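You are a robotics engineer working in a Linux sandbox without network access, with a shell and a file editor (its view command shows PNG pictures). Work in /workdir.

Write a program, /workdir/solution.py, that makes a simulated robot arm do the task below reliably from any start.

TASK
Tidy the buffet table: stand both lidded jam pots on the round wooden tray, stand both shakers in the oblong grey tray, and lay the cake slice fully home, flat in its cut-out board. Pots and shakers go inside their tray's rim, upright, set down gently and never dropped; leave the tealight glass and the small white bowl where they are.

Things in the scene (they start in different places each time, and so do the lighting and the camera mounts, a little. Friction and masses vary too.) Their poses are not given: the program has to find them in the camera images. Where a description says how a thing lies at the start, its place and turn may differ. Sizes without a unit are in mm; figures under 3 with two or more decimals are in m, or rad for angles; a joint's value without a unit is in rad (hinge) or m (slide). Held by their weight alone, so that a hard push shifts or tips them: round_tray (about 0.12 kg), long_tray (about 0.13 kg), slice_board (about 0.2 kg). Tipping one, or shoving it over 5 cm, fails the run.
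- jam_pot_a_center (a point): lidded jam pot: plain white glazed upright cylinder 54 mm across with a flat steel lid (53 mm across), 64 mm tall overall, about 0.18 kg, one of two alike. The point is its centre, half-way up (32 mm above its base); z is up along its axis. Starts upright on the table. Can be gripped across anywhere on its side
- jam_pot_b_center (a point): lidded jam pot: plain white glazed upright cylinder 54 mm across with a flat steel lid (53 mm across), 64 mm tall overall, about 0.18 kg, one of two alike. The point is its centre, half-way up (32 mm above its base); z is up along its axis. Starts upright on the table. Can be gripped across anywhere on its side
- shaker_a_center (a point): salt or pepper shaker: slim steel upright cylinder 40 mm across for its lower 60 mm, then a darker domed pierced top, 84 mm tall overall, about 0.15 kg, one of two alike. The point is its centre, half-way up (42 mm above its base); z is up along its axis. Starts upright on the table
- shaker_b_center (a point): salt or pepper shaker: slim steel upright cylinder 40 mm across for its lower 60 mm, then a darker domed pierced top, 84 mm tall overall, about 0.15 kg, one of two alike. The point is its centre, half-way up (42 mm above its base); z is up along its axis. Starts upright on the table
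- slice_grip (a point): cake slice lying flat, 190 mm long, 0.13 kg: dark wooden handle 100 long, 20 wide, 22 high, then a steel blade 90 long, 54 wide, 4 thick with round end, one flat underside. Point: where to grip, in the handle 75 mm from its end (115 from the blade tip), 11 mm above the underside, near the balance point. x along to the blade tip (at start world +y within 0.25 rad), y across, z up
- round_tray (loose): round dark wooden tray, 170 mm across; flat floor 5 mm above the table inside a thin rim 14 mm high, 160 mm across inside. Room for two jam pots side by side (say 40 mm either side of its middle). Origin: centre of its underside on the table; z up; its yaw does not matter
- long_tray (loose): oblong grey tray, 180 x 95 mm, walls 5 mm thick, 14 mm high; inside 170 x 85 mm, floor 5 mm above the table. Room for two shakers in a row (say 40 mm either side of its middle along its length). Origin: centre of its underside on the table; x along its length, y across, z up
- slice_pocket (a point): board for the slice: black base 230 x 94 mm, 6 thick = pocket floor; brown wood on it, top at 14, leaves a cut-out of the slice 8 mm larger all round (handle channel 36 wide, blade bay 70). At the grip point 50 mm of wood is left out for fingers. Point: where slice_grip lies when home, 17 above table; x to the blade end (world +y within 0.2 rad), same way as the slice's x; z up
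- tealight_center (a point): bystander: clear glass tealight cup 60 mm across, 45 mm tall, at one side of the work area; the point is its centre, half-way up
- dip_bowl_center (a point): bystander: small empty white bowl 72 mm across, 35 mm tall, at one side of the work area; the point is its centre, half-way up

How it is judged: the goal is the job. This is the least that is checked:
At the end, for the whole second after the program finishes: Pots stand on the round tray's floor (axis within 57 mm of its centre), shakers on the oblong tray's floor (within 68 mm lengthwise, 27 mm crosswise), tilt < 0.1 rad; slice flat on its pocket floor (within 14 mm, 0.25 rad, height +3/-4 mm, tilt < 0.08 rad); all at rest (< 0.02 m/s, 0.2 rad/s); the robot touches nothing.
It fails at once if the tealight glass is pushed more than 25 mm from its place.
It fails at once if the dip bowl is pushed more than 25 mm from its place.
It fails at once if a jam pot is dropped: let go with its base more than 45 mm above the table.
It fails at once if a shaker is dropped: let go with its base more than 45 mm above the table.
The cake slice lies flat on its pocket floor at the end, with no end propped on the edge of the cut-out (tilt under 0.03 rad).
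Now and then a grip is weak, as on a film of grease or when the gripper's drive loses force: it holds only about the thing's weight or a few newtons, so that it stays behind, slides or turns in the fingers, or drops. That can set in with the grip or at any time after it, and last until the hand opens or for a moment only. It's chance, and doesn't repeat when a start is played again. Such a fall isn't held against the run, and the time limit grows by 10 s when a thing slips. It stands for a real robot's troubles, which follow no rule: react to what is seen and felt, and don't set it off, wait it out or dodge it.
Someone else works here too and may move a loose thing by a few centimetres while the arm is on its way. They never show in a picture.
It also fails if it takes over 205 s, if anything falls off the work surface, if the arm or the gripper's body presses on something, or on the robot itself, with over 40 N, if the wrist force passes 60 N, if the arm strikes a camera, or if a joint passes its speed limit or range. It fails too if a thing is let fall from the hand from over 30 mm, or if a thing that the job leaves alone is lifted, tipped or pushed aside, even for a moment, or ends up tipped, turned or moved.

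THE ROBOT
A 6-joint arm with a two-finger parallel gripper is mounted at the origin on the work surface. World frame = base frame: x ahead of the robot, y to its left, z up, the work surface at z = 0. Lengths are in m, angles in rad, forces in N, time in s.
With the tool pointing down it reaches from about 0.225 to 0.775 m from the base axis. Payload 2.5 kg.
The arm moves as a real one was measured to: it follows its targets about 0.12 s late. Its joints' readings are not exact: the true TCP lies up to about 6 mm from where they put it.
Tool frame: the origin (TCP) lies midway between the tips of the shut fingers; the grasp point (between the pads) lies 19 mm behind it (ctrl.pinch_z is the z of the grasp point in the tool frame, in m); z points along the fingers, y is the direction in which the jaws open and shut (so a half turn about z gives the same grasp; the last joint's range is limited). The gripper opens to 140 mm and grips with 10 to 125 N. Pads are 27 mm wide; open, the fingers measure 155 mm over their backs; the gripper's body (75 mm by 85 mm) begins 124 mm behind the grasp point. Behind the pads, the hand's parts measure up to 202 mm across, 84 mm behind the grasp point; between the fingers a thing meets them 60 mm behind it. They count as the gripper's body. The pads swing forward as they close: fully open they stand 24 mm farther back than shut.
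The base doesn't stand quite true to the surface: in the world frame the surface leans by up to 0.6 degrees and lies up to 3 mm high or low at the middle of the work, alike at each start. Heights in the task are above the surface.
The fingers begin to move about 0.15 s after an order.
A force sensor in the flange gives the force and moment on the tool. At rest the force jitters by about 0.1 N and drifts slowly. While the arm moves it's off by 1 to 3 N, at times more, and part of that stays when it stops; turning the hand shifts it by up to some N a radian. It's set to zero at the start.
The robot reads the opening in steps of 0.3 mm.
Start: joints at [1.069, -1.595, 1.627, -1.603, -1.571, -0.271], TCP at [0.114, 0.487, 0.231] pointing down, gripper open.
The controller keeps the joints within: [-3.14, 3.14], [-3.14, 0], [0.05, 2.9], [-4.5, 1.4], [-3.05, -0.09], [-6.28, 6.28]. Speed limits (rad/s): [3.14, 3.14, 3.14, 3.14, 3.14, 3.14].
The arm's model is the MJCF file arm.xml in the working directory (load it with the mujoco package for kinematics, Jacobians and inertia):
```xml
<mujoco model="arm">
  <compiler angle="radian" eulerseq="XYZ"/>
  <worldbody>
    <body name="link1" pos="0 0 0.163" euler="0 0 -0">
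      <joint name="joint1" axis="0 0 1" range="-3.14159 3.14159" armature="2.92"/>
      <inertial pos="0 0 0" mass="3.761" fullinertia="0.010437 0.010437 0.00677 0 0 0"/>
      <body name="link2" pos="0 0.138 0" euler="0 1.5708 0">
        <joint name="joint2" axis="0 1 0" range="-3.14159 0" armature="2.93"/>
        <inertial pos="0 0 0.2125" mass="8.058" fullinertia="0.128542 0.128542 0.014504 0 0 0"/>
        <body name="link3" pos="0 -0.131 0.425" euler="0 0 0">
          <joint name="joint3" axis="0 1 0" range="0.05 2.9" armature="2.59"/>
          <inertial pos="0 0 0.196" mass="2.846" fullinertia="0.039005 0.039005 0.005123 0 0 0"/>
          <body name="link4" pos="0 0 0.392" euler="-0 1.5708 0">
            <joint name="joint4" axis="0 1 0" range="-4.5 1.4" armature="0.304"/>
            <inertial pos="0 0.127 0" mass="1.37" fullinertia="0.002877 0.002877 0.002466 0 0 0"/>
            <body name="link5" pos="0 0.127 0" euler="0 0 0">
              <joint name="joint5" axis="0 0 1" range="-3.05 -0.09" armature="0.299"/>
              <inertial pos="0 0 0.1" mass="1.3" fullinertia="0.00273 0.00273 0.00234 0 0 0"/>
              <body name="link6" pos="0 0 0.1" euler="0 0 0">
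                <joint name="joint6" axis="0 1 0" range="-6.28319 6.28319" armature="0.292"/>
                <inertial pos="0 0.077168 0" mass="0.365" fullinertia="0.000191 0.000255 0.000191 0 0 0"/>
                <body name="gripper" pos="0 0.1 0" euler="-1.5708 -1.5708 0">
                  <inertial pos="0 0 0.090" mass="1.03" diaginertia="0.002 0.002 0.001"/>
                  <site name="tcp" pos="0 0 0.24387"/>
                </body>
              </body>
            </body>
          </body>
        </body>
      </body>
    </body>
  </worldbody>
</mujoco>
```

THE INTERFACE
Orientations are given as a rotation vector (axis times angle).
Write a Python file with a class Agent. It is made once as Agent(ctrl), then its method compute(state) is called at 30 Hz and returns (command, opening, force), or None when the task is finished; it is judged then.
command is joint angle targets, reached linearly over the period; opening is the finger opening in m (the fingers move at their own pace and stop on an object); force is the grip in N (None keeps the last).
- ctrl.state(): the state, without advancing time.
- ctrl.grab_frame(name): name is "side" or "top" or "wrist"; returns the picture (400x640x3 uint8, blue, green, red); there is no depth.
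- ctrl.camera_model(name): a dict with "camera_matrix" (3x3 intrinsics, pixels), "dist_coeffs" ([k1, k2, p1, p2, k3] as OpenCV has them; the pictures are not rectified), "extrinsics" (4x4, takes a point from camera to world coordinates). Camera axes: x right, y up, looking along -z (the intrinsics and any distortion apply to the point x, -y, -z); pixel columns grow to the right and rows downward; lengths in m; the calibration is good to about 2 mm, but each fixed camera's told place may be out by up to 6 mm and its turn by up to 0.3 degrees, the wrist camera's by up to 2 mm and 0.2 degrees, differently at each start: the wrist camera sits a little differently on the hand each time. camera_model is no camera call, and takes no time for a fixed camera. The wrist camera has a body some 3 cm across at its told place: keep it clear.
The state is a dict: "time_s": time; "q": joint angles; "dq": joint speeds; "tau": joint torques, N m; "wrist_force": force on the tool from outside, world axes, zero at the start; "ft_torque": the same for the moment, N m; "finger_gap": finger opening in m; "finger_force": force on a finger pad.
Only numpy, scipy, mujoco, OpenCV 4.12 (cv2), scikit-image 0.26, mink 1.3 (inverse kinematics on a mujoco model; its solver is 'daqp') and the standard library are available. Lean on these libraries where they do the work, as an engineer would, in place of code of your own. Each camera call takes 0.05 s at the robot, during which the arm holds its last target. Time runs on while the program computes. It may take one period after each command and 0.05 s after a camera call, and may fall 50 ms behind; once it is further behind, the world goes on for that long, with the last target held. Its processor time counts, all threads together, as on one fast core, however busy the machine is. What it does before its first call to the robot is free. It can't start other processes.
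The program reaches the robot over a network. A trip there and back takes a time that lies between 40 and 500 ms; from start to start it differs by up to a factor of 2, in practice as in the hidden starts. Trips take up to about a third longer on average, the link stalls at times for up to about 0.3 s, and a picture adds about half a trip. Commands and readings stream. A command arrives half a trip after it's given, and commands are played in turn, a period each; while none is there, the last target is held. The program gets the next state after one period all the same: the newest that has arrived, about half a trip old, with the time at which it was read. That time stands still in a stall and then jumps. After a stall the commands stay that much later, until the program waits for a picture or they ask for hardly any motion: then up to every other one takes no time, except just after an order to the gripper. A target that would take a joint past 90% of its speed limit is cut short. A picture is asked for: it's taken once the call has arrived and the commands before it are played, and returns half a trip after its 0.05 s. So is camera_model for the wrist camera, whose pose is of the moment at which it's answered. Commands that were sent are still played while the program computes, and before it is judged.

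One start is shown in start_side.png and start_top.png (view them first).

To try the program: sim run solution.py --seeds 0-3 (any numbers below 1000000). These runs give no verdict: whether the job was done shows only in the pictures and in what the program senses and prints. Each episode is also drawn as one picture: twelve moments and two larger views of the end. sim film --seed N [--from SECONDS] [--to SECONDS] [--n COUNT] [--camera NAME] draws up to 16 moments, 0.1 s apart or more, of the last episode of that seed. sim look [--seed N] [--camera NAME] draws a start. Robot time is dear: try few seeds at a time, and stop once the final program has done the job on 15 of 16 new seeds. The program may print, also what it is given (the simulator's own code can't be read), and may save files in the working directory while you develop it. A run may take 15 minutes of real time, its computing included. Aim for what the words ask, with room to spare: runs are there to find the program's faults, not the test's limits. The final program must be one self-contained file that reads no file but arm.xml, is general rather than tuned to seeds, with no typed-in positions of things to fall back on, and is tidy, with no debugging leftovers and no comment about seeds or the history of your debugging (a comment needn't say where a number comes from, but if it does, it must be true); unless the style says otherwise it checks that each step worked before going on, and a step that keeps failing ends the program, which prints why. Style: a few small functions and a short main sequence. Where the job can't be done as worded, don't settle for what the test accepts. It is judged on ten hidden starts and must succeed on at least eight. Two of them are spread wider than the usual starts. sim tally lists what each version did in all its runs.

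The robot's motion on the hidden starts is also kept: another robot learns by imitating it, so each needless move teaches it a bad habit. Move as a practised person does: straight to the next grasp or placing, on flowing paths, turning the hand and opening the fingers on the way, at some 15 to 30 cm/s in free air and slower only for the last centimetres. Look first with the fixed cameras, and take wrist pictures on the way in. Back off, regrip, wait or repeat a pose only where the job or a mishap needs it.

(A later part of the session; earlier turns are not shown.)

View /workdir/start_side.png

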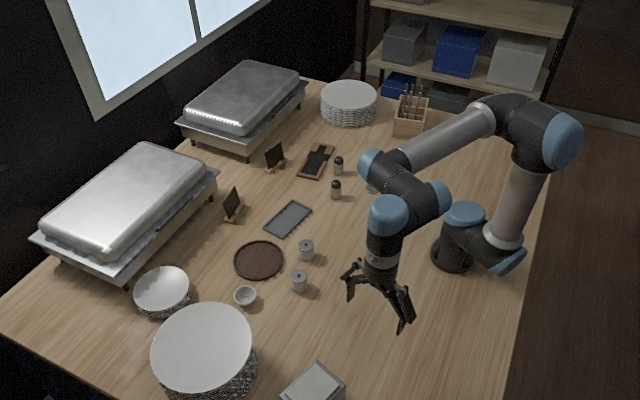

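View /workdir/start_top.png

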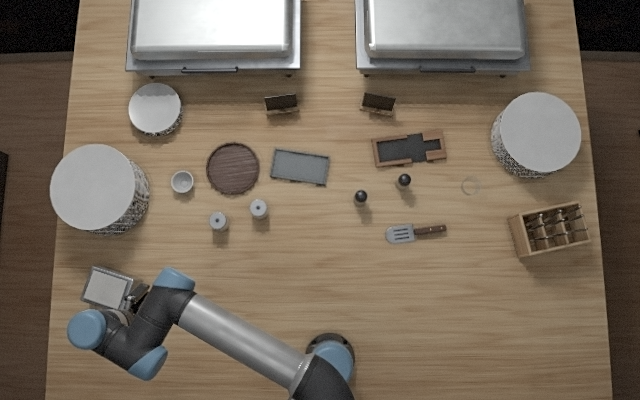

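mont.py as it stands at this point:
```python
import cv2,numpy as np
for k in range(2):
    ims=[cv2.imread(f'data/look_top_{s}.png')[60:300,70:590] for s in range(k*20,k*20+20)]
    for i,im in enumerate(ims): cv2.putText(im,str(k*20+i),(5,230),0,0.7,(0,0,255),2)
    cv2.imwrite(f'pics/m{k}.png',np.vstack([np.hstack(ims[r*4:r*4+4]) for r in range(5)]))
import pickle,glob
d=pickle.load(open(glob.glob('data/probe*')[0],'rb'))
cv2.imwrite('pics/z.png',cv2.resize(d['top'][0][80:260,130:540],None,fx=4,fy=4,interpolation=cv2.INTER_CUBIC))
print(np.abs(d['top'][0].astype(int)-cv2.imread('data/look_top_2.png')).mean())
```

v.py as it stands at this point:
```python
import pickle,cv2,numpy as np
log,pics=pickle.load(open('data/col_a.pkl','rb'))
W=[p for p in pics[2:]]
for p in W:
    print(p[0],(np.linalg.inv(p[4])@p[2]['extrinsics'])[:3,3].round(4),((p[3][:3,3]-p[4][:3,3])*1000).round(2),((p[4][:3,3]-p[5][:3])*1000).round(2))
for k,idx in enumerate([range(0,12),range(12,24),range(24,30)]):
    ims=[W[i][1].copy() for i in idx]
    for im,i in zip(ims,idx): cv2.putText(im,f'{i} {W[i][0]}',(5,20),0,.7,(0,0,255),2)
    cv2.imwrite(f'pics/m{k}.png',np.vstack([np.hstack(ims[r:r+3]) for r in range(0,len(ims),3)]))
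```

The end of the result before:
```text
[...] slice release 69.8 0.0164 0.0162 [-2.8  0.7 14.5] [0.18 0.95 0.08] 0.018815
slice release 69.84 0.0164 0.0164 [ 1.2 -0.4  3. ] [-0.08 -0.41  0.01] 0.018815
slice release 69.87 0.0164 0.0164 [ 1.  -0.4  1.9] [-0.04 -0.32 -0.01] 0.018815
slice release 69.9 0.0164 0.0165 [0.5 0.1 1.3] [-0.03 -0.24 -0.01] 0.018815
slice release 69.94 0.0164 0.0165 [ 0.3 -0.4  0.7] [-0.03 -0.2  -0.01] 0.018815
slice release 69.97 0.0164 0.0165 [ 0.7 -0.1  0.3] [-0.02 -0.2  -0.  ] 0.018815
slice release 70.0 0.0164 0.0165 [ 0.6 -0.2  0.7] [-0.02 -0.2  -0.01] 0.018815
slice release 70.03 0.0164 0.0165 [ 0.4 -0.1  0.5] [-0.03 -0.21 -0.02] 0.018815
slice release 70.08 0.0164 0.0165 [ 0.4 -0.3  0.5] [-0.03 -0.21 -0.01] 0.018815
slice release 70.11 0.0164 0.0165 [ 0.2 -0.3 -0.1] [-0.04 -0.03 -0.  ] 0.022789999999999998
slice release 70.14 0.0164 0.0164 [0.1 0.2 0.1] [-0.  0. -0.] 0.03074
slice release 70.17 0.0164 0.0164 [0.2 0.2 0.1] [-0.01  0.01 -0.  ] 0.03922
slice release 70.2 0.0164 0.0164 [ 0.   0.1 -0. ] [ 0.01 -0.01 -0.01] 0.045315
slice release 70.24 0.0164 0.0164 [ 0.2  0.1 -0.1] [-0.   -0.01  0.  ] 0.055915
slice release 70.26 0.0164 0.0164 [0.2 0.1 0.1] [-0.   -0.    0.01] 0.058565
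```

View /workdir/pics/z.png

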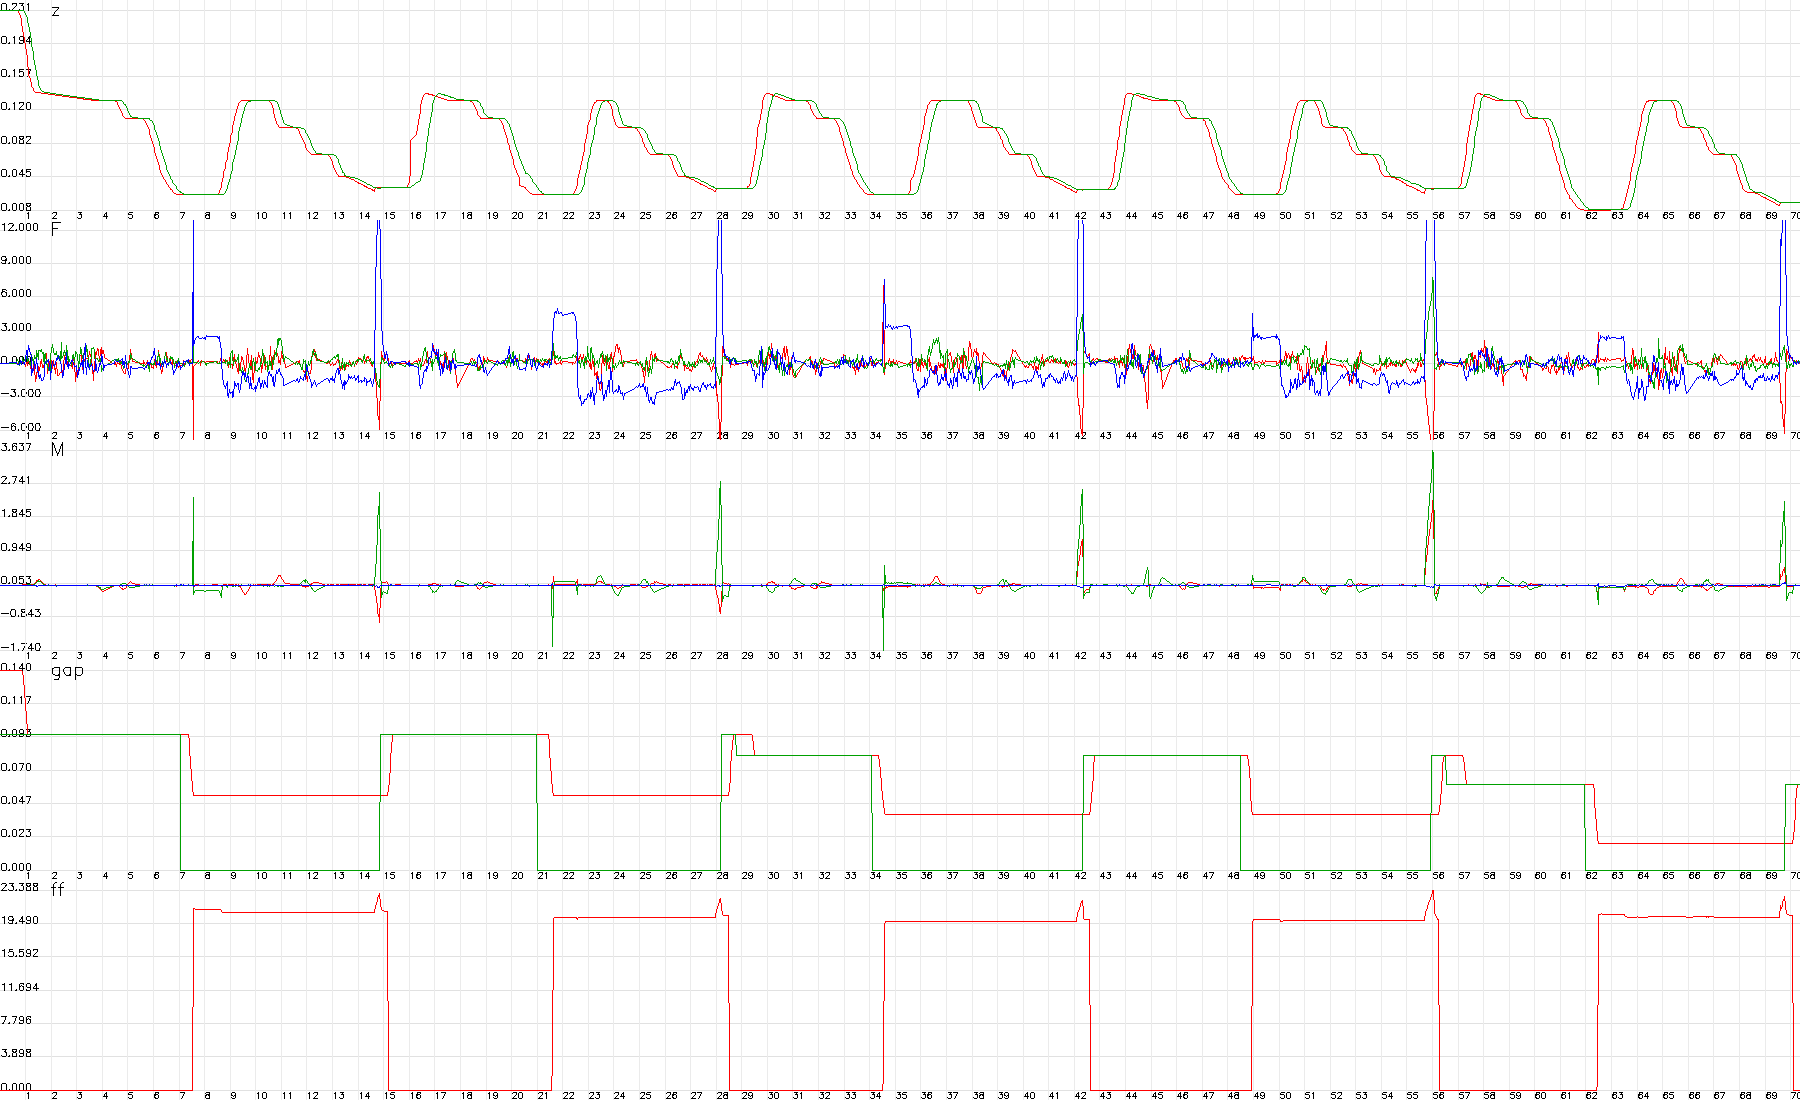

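```bash
cd /workdir; cat > vis1.py <<'E'
from dataclasses import dataclass, field, replace
import cv2
import numpy as np
from scipy.optimize import least_squares
from scipy.spatial.transform import Rotation
MM=1e-3

def frame(pose):
    """4x4 matrix of a pose (x, y, z, yaw, pitch)."""
    (cy, cp), (sy, sp) = np.cos(pose[3:]), np.sin(pose[3:])
    return np.array([[cy * cp, -sy, cy * sp, pose[0]], [sy * cp, cy, sy * sp, pose[1]], [-sp, 0, cp, pose[2]], [0, 0, 0, 1]])

def apply(matrix, points):
    return points @ matrix[:3, :3].T + matrix[:3, 3]

def disc(radius):
    a = np.linspace(0, 2 * np.pi, 36, endpoint=False)
    return radius * MM * np.c_[np.cos(a), np.sin(a)]

def mirrored(*half):
    half = np.array(half) * MM
    return np.vstack([half * [1, -1], half[::-1]])

def box(x0, x1, w):
    return mirrored((x0, w), (x1, w))

def edge(outline, z):
    """Points along an outline at height z mm, with their normals: rows of (x, y, z, nx, ny, nz)."""
    rows = []
    for a, b in zip(outline, np.roll(outline, -1, 0)):
        length = np.linalg.norm(b - a)
        n = max(1, round(length / 0.005))
        rows += [[*(a + (b - a) * (i + 0.5) / n), z * MM, (b - a)[1] / length, (a - b)[0] / length, 0] for i in range(n)]
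    return np.array(rows)

POCKET = mirrored((-83, 18), (-25, 18), (-25, 47), (25, 47), (25, 35), (123, 35))
BLADE = mirrored((25, 27), *[(88 + 27 * np.sin(a), 27 * np.cos(a)) for a in np.linspace(0, 1.47, 8)])
HANDLE = box(-75, 25, 10)

@dataclass
class Shape:
    level: float
    patches: list
    edges: list
    turn: float = 0
    def __post_init__(self):
        self.edges=np.vstack(self.edges)

SH = dict(
round=Shape(.012,[(disc(100),0,0),(disc(85),.1,.8)],[edge(disc(85),14)]),
long=Shape(.012,[(box(-105,105,62),0,0),(box(-90,90,47.5),1,.1)],[edge(box(-90,90,47.5),14),edge(box(-85,85,42.5),14)],.6),
board=Shape(.012,[(box(-105,145,57),0,0),(box(-95,135,47),0,.3),(POCKET,1,.9)],[edge(POCKET,14),edge(box(-95,135,47),14)],.6),
slice=Shape(.008,[(box(-88,40,24),0,0),(box(12,127,40),0,0),(BLADE,1,0),(HANDLE,.1,.8)],[edge(BLADE,4),edge(HANDLE,20)],1.2),
bowl=Shape(.035,[(disc(48),0,0),(disc(36),1,0)],[edge(disc(36),35)]),
glass=Shape(.045,[(disc(42),0,0),(disc(31),.3,0),(disc(25),.1,0)],[edge(disc(30),45)]),
pot=Shape(.063,[(disc(40),0,0),(disc(27),1,0),(disc(6),1,.8)],[edge(disc(26.5),63),edge(disc(6),64)[::3]]),
shaker=Shape(.064,[(disc(30),0,0),(disc(20),.5,1),(disc(14),.9,1)],[edge(disc(19.5),64)]),
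)

class Picture:
    def __init__(self, image, camera, hidden=()):
        self.camera = camera
        self.to_camera = np.diag([1, -1, -1, 1]) @ np.linalg.inv(camera['extrinsics'])
        self.log = np.log(image.astype(np.float32) + 10)
        self.clear = np.ones(image.shape[:2], np.float32)
        for points in hidden:
            cv2.fillConvexPoly(self.clear, cv2.convexHull(self.pixels(points).astype(np.int32)), 0)
        self.clear = cv2.erode(self.clear, np.ones((5, 5)))
        small = cv2.resize(self.log, None, fx=1 / 8, fy=1 / 8, interpolation=cv2.INTER_AREA)
        warm, light = small[..., 2] - small[..., 0], small[..., 1]
        mid = np.s_[6:30, 20:60]
        w0, l0 = np.percentile(warm[mid], 65), np.percentile(light[mid], 60)
        wood = ((abs(warm - w0) < 0.3 * w0) & (light > l0 - 0.4)).astype(np.float32) + 1e-4
        table = cv2.GaussianBlur(small * wood[..., None], (0, 0), 4) / cv2.GaussianBlur(wood, (0, 0), 4)[..., None]
        table = cv2.resize(table, image.shape[1::-1])
        grey = 1 - (self.log[..., 2] - self.log[..., 0]) / np.maximum(table[..., 2] - table[..., 0], 0.15)
        dark = (table[..., 1] - self.log[..., 1]) / 0.7
        self.tones = np.clip(np.dstack([grey, dark]), 0, 1)

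    def pixels(self, points):
        p = apply(self.to_camera, points)
        u = p[..., :2] / p[..., 2:]
        u *= 1 + self.camera['dist_coeffs'][0] * (u ** 2).sum(-1, keepdims=True)
        k = self.camera['camera_matrix']
        return (u * k[0, 0] + k[:2, 2]).astype(np.float32)

    def plan(self, lo, hi, z, step):
        xs, ys = np.arange(lo[0], hi[0], step), np.arange(lo[1], hi[1], step)
        uv = self.pixels(np.dstack(np.broadcast_arrays(xs, ys[:, None], z)))
        log, tones, clear = (sample(a, uv) for a in (self.log, self.tones, self.clear))
        slope = cv2.Sobel(log, -1, 1, 0, scale=1/8) + 1j * cv2.Sobel(log, -1, 0, 1, scale=1/8)
        line = (slope ** 2).mean(2)
        line /= abs(line) + EDGE ** 2
        return np.dstack([tones, line.real, line.imag]).astype(np.float32) * (clear[..., None] > .99)
EDGE=.035
def sample(image, uv):
    return cv2.remap(image, uv, None, cv2.INTER_LINEAR)

def template(shape, yaw, step, k):
    turn = frame([0, 0, 0, yaw, 0])[:2, :2].T
    fine = np.zeros((4 * (2 * k + 1),) * 2 + (3,), np.float32)
    for outline, grey, dark in shape.patches:
        cv2.fillPoly(fine, [np.int32((outline @ turn / step + k) * 4 + 2)], (grey, dark, 1))
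    t = cv2.resize(fine, (2 * k + 1,) * 2, interpolation=cv2.INTER_AREA)
    tones = t[..., :2] - t[..., 2:] * t[..., :2].sum((0, 1)) / t[..., 2].sum()
    lines = np.zeros(t.shape[:2], complex)
    col, row = np.int32(shape.edges[:, :2] @ turn / step + k + 0.5).T
    np.add.at(lines, (row, col), (shape.edges[:, 3:5] @ turn @ [1, 1j]) ** 2 / len(row))
    return np.dstack([tones / (tones ** 2).sum(), lines.real, lines.imag]).astype(np.float32)

def search(pic, shape, lo, hi, yaws, step, n=1, z=0):
    k = int(max(np.hypot(*p[0].T).max() for p in shape.patches) / step) + 1
    view = pic.plan(np.subtract(lo, k * step), np.add(hi, k * step), z+shape.level, step)
    ts=[template(shape, yaw, step, k) for yaw in yaws]
    a = np.array([cv2.matchTemplate(view[...,:2].copy(), t[...,:2].copy(), cv2.TM_CCORR) for t in ts])
    b = np.array([cv2.matchTemplate(view[...,2:].copy(), t[...,2:].copy(), cv2.TM_CCORR) for t in ts])
    S=np.sqrt(np.clip(a,0,1)*np.clip(b,0,1)); out=[]
    for _ in range(n):
        q,i,j=np.unravel_index(S.argmax(),S.shape); out.append((S[q,i,j],lo[0]+j*step,lo[1]+i*step,yaws[q],a[q,i,j],b[q,i,j]))
        r=int(.04/step); S[:,max(i-r,0):i+r,max(j-r,0):j+r]=-1
    return out
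if __name__=='__main__':
    import pickle,glob,time
    cv2.setNumThreads(1)
    cam=pickle.load(open(glob.glob('data/probe*')[0],'rb'))['top'][1]
    print(cam,pickle.load(open('data/col_a.pkl','rb'))[1][0][2])
    res={k:[] for k in SH}
    for s in range(120):
        im=cv2.imread(f'data/look_top_{s}.png');t=time.time();pic=Picture(im,cam)
        for k,sh in SH.items():
            n=2 if k in('pot','shaker') else 1
            res[k].append(search(pic,sh,(.25,-.62),(.75,.62),np.pi/2+np.arange(-sh.turn,sh.turn+1e-6,.1),.005 if sh.turn else .003,n+1))
    print(time.time()-t)
    for k in SH:
        a=np.array(res[k]); print(k,'true min',np.sort(a[:,-2,0])[:6].round(2),np.argsort(a[:,-2,0])[:6],'false max',np.sort(a[:,-1,0])[-6:].round(2),np.argsort(a[:,-1,0])[-6:])
        print('   range',a[:,:-1,1:].min((0,1)).round(2),a[:,:-1,1:].max((0,1)).round(2), 'false',a[:,-1,4:].mean(0).round(2),'margin',np.sort(a[:,-2,0]-a[:,-1,0])[:5].round(2))
E
python vis1.py
```

```text
{'camera_matrix': array([[534.52454935,   0.        , 316.9681568 ],
       [  0.        , 534.52454935, 196.02598288],
       [  0.        ,   0.        ,   1.        ]]), 'dist_coeffs': array([-0.08768475,  0.        ,  0.        ,  0.        ,  0.        ]), 'extrinsics': array([[ 0.00235549,  0.9817724 , -0.19004581,  0.18051584],
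       [-0.99969323, -0.00237382, -0.02465362,  0.01696686],
       [-0.02465538,  0.19004558,  0.98146563,  1.64514997],
       [ 0.        ,  0.        ,  0.        ,  1.        ]])} {'camera_matrix': array([[534.52454935,   0.        , 316.9681568 ],
       [  0.        , 534.52454935, 196.02598288],
       [  0.        ,   0.        ,   1.        ]]), 'dist_coeffs': array([-0.08768475,  0.        ,  0.        ,  0.        ,  0.        ]), 'extrinsics': array([[ 0.00713073,  0.98305748, -0.18315878,  0.2119011 ],
       [-0.99994889,  0.00569708, -0.00835241,  0.04006825],
       [-0.00716743,  0.18320897,  0.98304786,  1.65316224],
       [ 0.        ,  0.        ,  0.        ,  1.        ]])}
0.8381447792053223
round true min [0.49 0.56 0.62 0.65 0.65 0.66] [93 48 72 23 79 27] false max [0.43 0.43 0.43 0.45 0.46 0.46] [47 69 16 30 12 53]
   range [ 0.47 -0.38  1.57  0.31  0.77] [0.69 0.41 1.57 1.09 0.94] false [0.46 0.28] margin [0.18 0.22 0.23 0.24 0.26]
long true min [0.62 0.64 0.65 0.67 0.68 0.68] [ 54 100  57  31  81 116] false max [0.6  0.61 0.62 0.62 0.63 0.64] [ 7 53 84 52 12 73]
   range [ 0.5  -0.38  1.37  0.79  0.44] [0.7  0.4  1.77 0.93 0.81] false [0.53 0.54] margin [0.09 0.11 0.13 0.13 0.15]
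board true min [0.53 0.58 0.59 0.59 0.59 0.6 ] [ 71  54 105  90  35   6] false max [0.43 0.43 0.44 0.44 0.45 0.45] [52 34  1 56 76  5]
   range [ 0.5  -0.41  1.27  0.44  0.59] [0.72 0.39 1.77 0.85 0.84] false [0.39 0.38] margin [0.18 0.18 0.19 0.2  0.21]
slice true min [0.65 0.66 0.66 0.67 0.67 0.67] [100  79  58  35  66   6] false max [0.49 0.5  0.51 0.53 0.53 0.53] [29 59 48 31 60 84]
   range [ 0.32 -0.42  0.77  0.7   0.54] [0.6  0.44 2.37 0.94 0.76] false [0.46 0.4 ] margin [0.22 0.22 0.23 0.23 0.24]
bowl true min [0.55 0.59 0.65 0.65 0.65 0.68] [74 62 58 79 46 44] false max [0.56 0.57 0.57 0.57 0.59 0.61] [91  2 48 88 65  0]
   range [ 0.4  -0.57  1.57  0.6   0.51] [0.67 0.62 1.57 0.88 0.94] false [0.57 0.47] margin [0.   0.03 0.14 0.14 0.15]
glass true min [0.76 0.76 0.77 0.77 0.77 0.77] [100 102  83   1 119  43] false max [0.82 0.82 0.82 0.82 0.83 0.86] [57 68 33 51 15  0]
   range [ 0.32 -0.56  1.57  1.39  0.57] [0.67 0.55 1.57 2.36 0.84] false [1.63 0.56] margin [0.   0.01 0.01 0.01 0.01]
pot true min [0.53 0.54 0.56 0.58 0.59 0.59] [ 79  71  20 100  42  24] false max [0.49 0.49 0.49 0.5  0.5  0.51] [106  33  32  98  19  59]
   range [ 0.32 -0.43  1.57  0.53  0.48] [0.6  0.48 1.57 0.82 0.96] false [0.5 0.4] margin [0.09 0.11 0.12 0.13 0.14]
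shaker true min [0.57 0.58 0.65 0.65 0.67 0.68] [ 71  41 100  20  70  34] false max [0.51 0.51 0.51 0.51 0.51 0.52] [ 46  16  20 110  91  87]
   range [ 0.32 -0.44  1.57  0.34  0.89] [0.59 0.5  1.57 0.71 0.98] false [0.45 0.46] margin [0.14 0.2  0.21 0.22 0.22]
```

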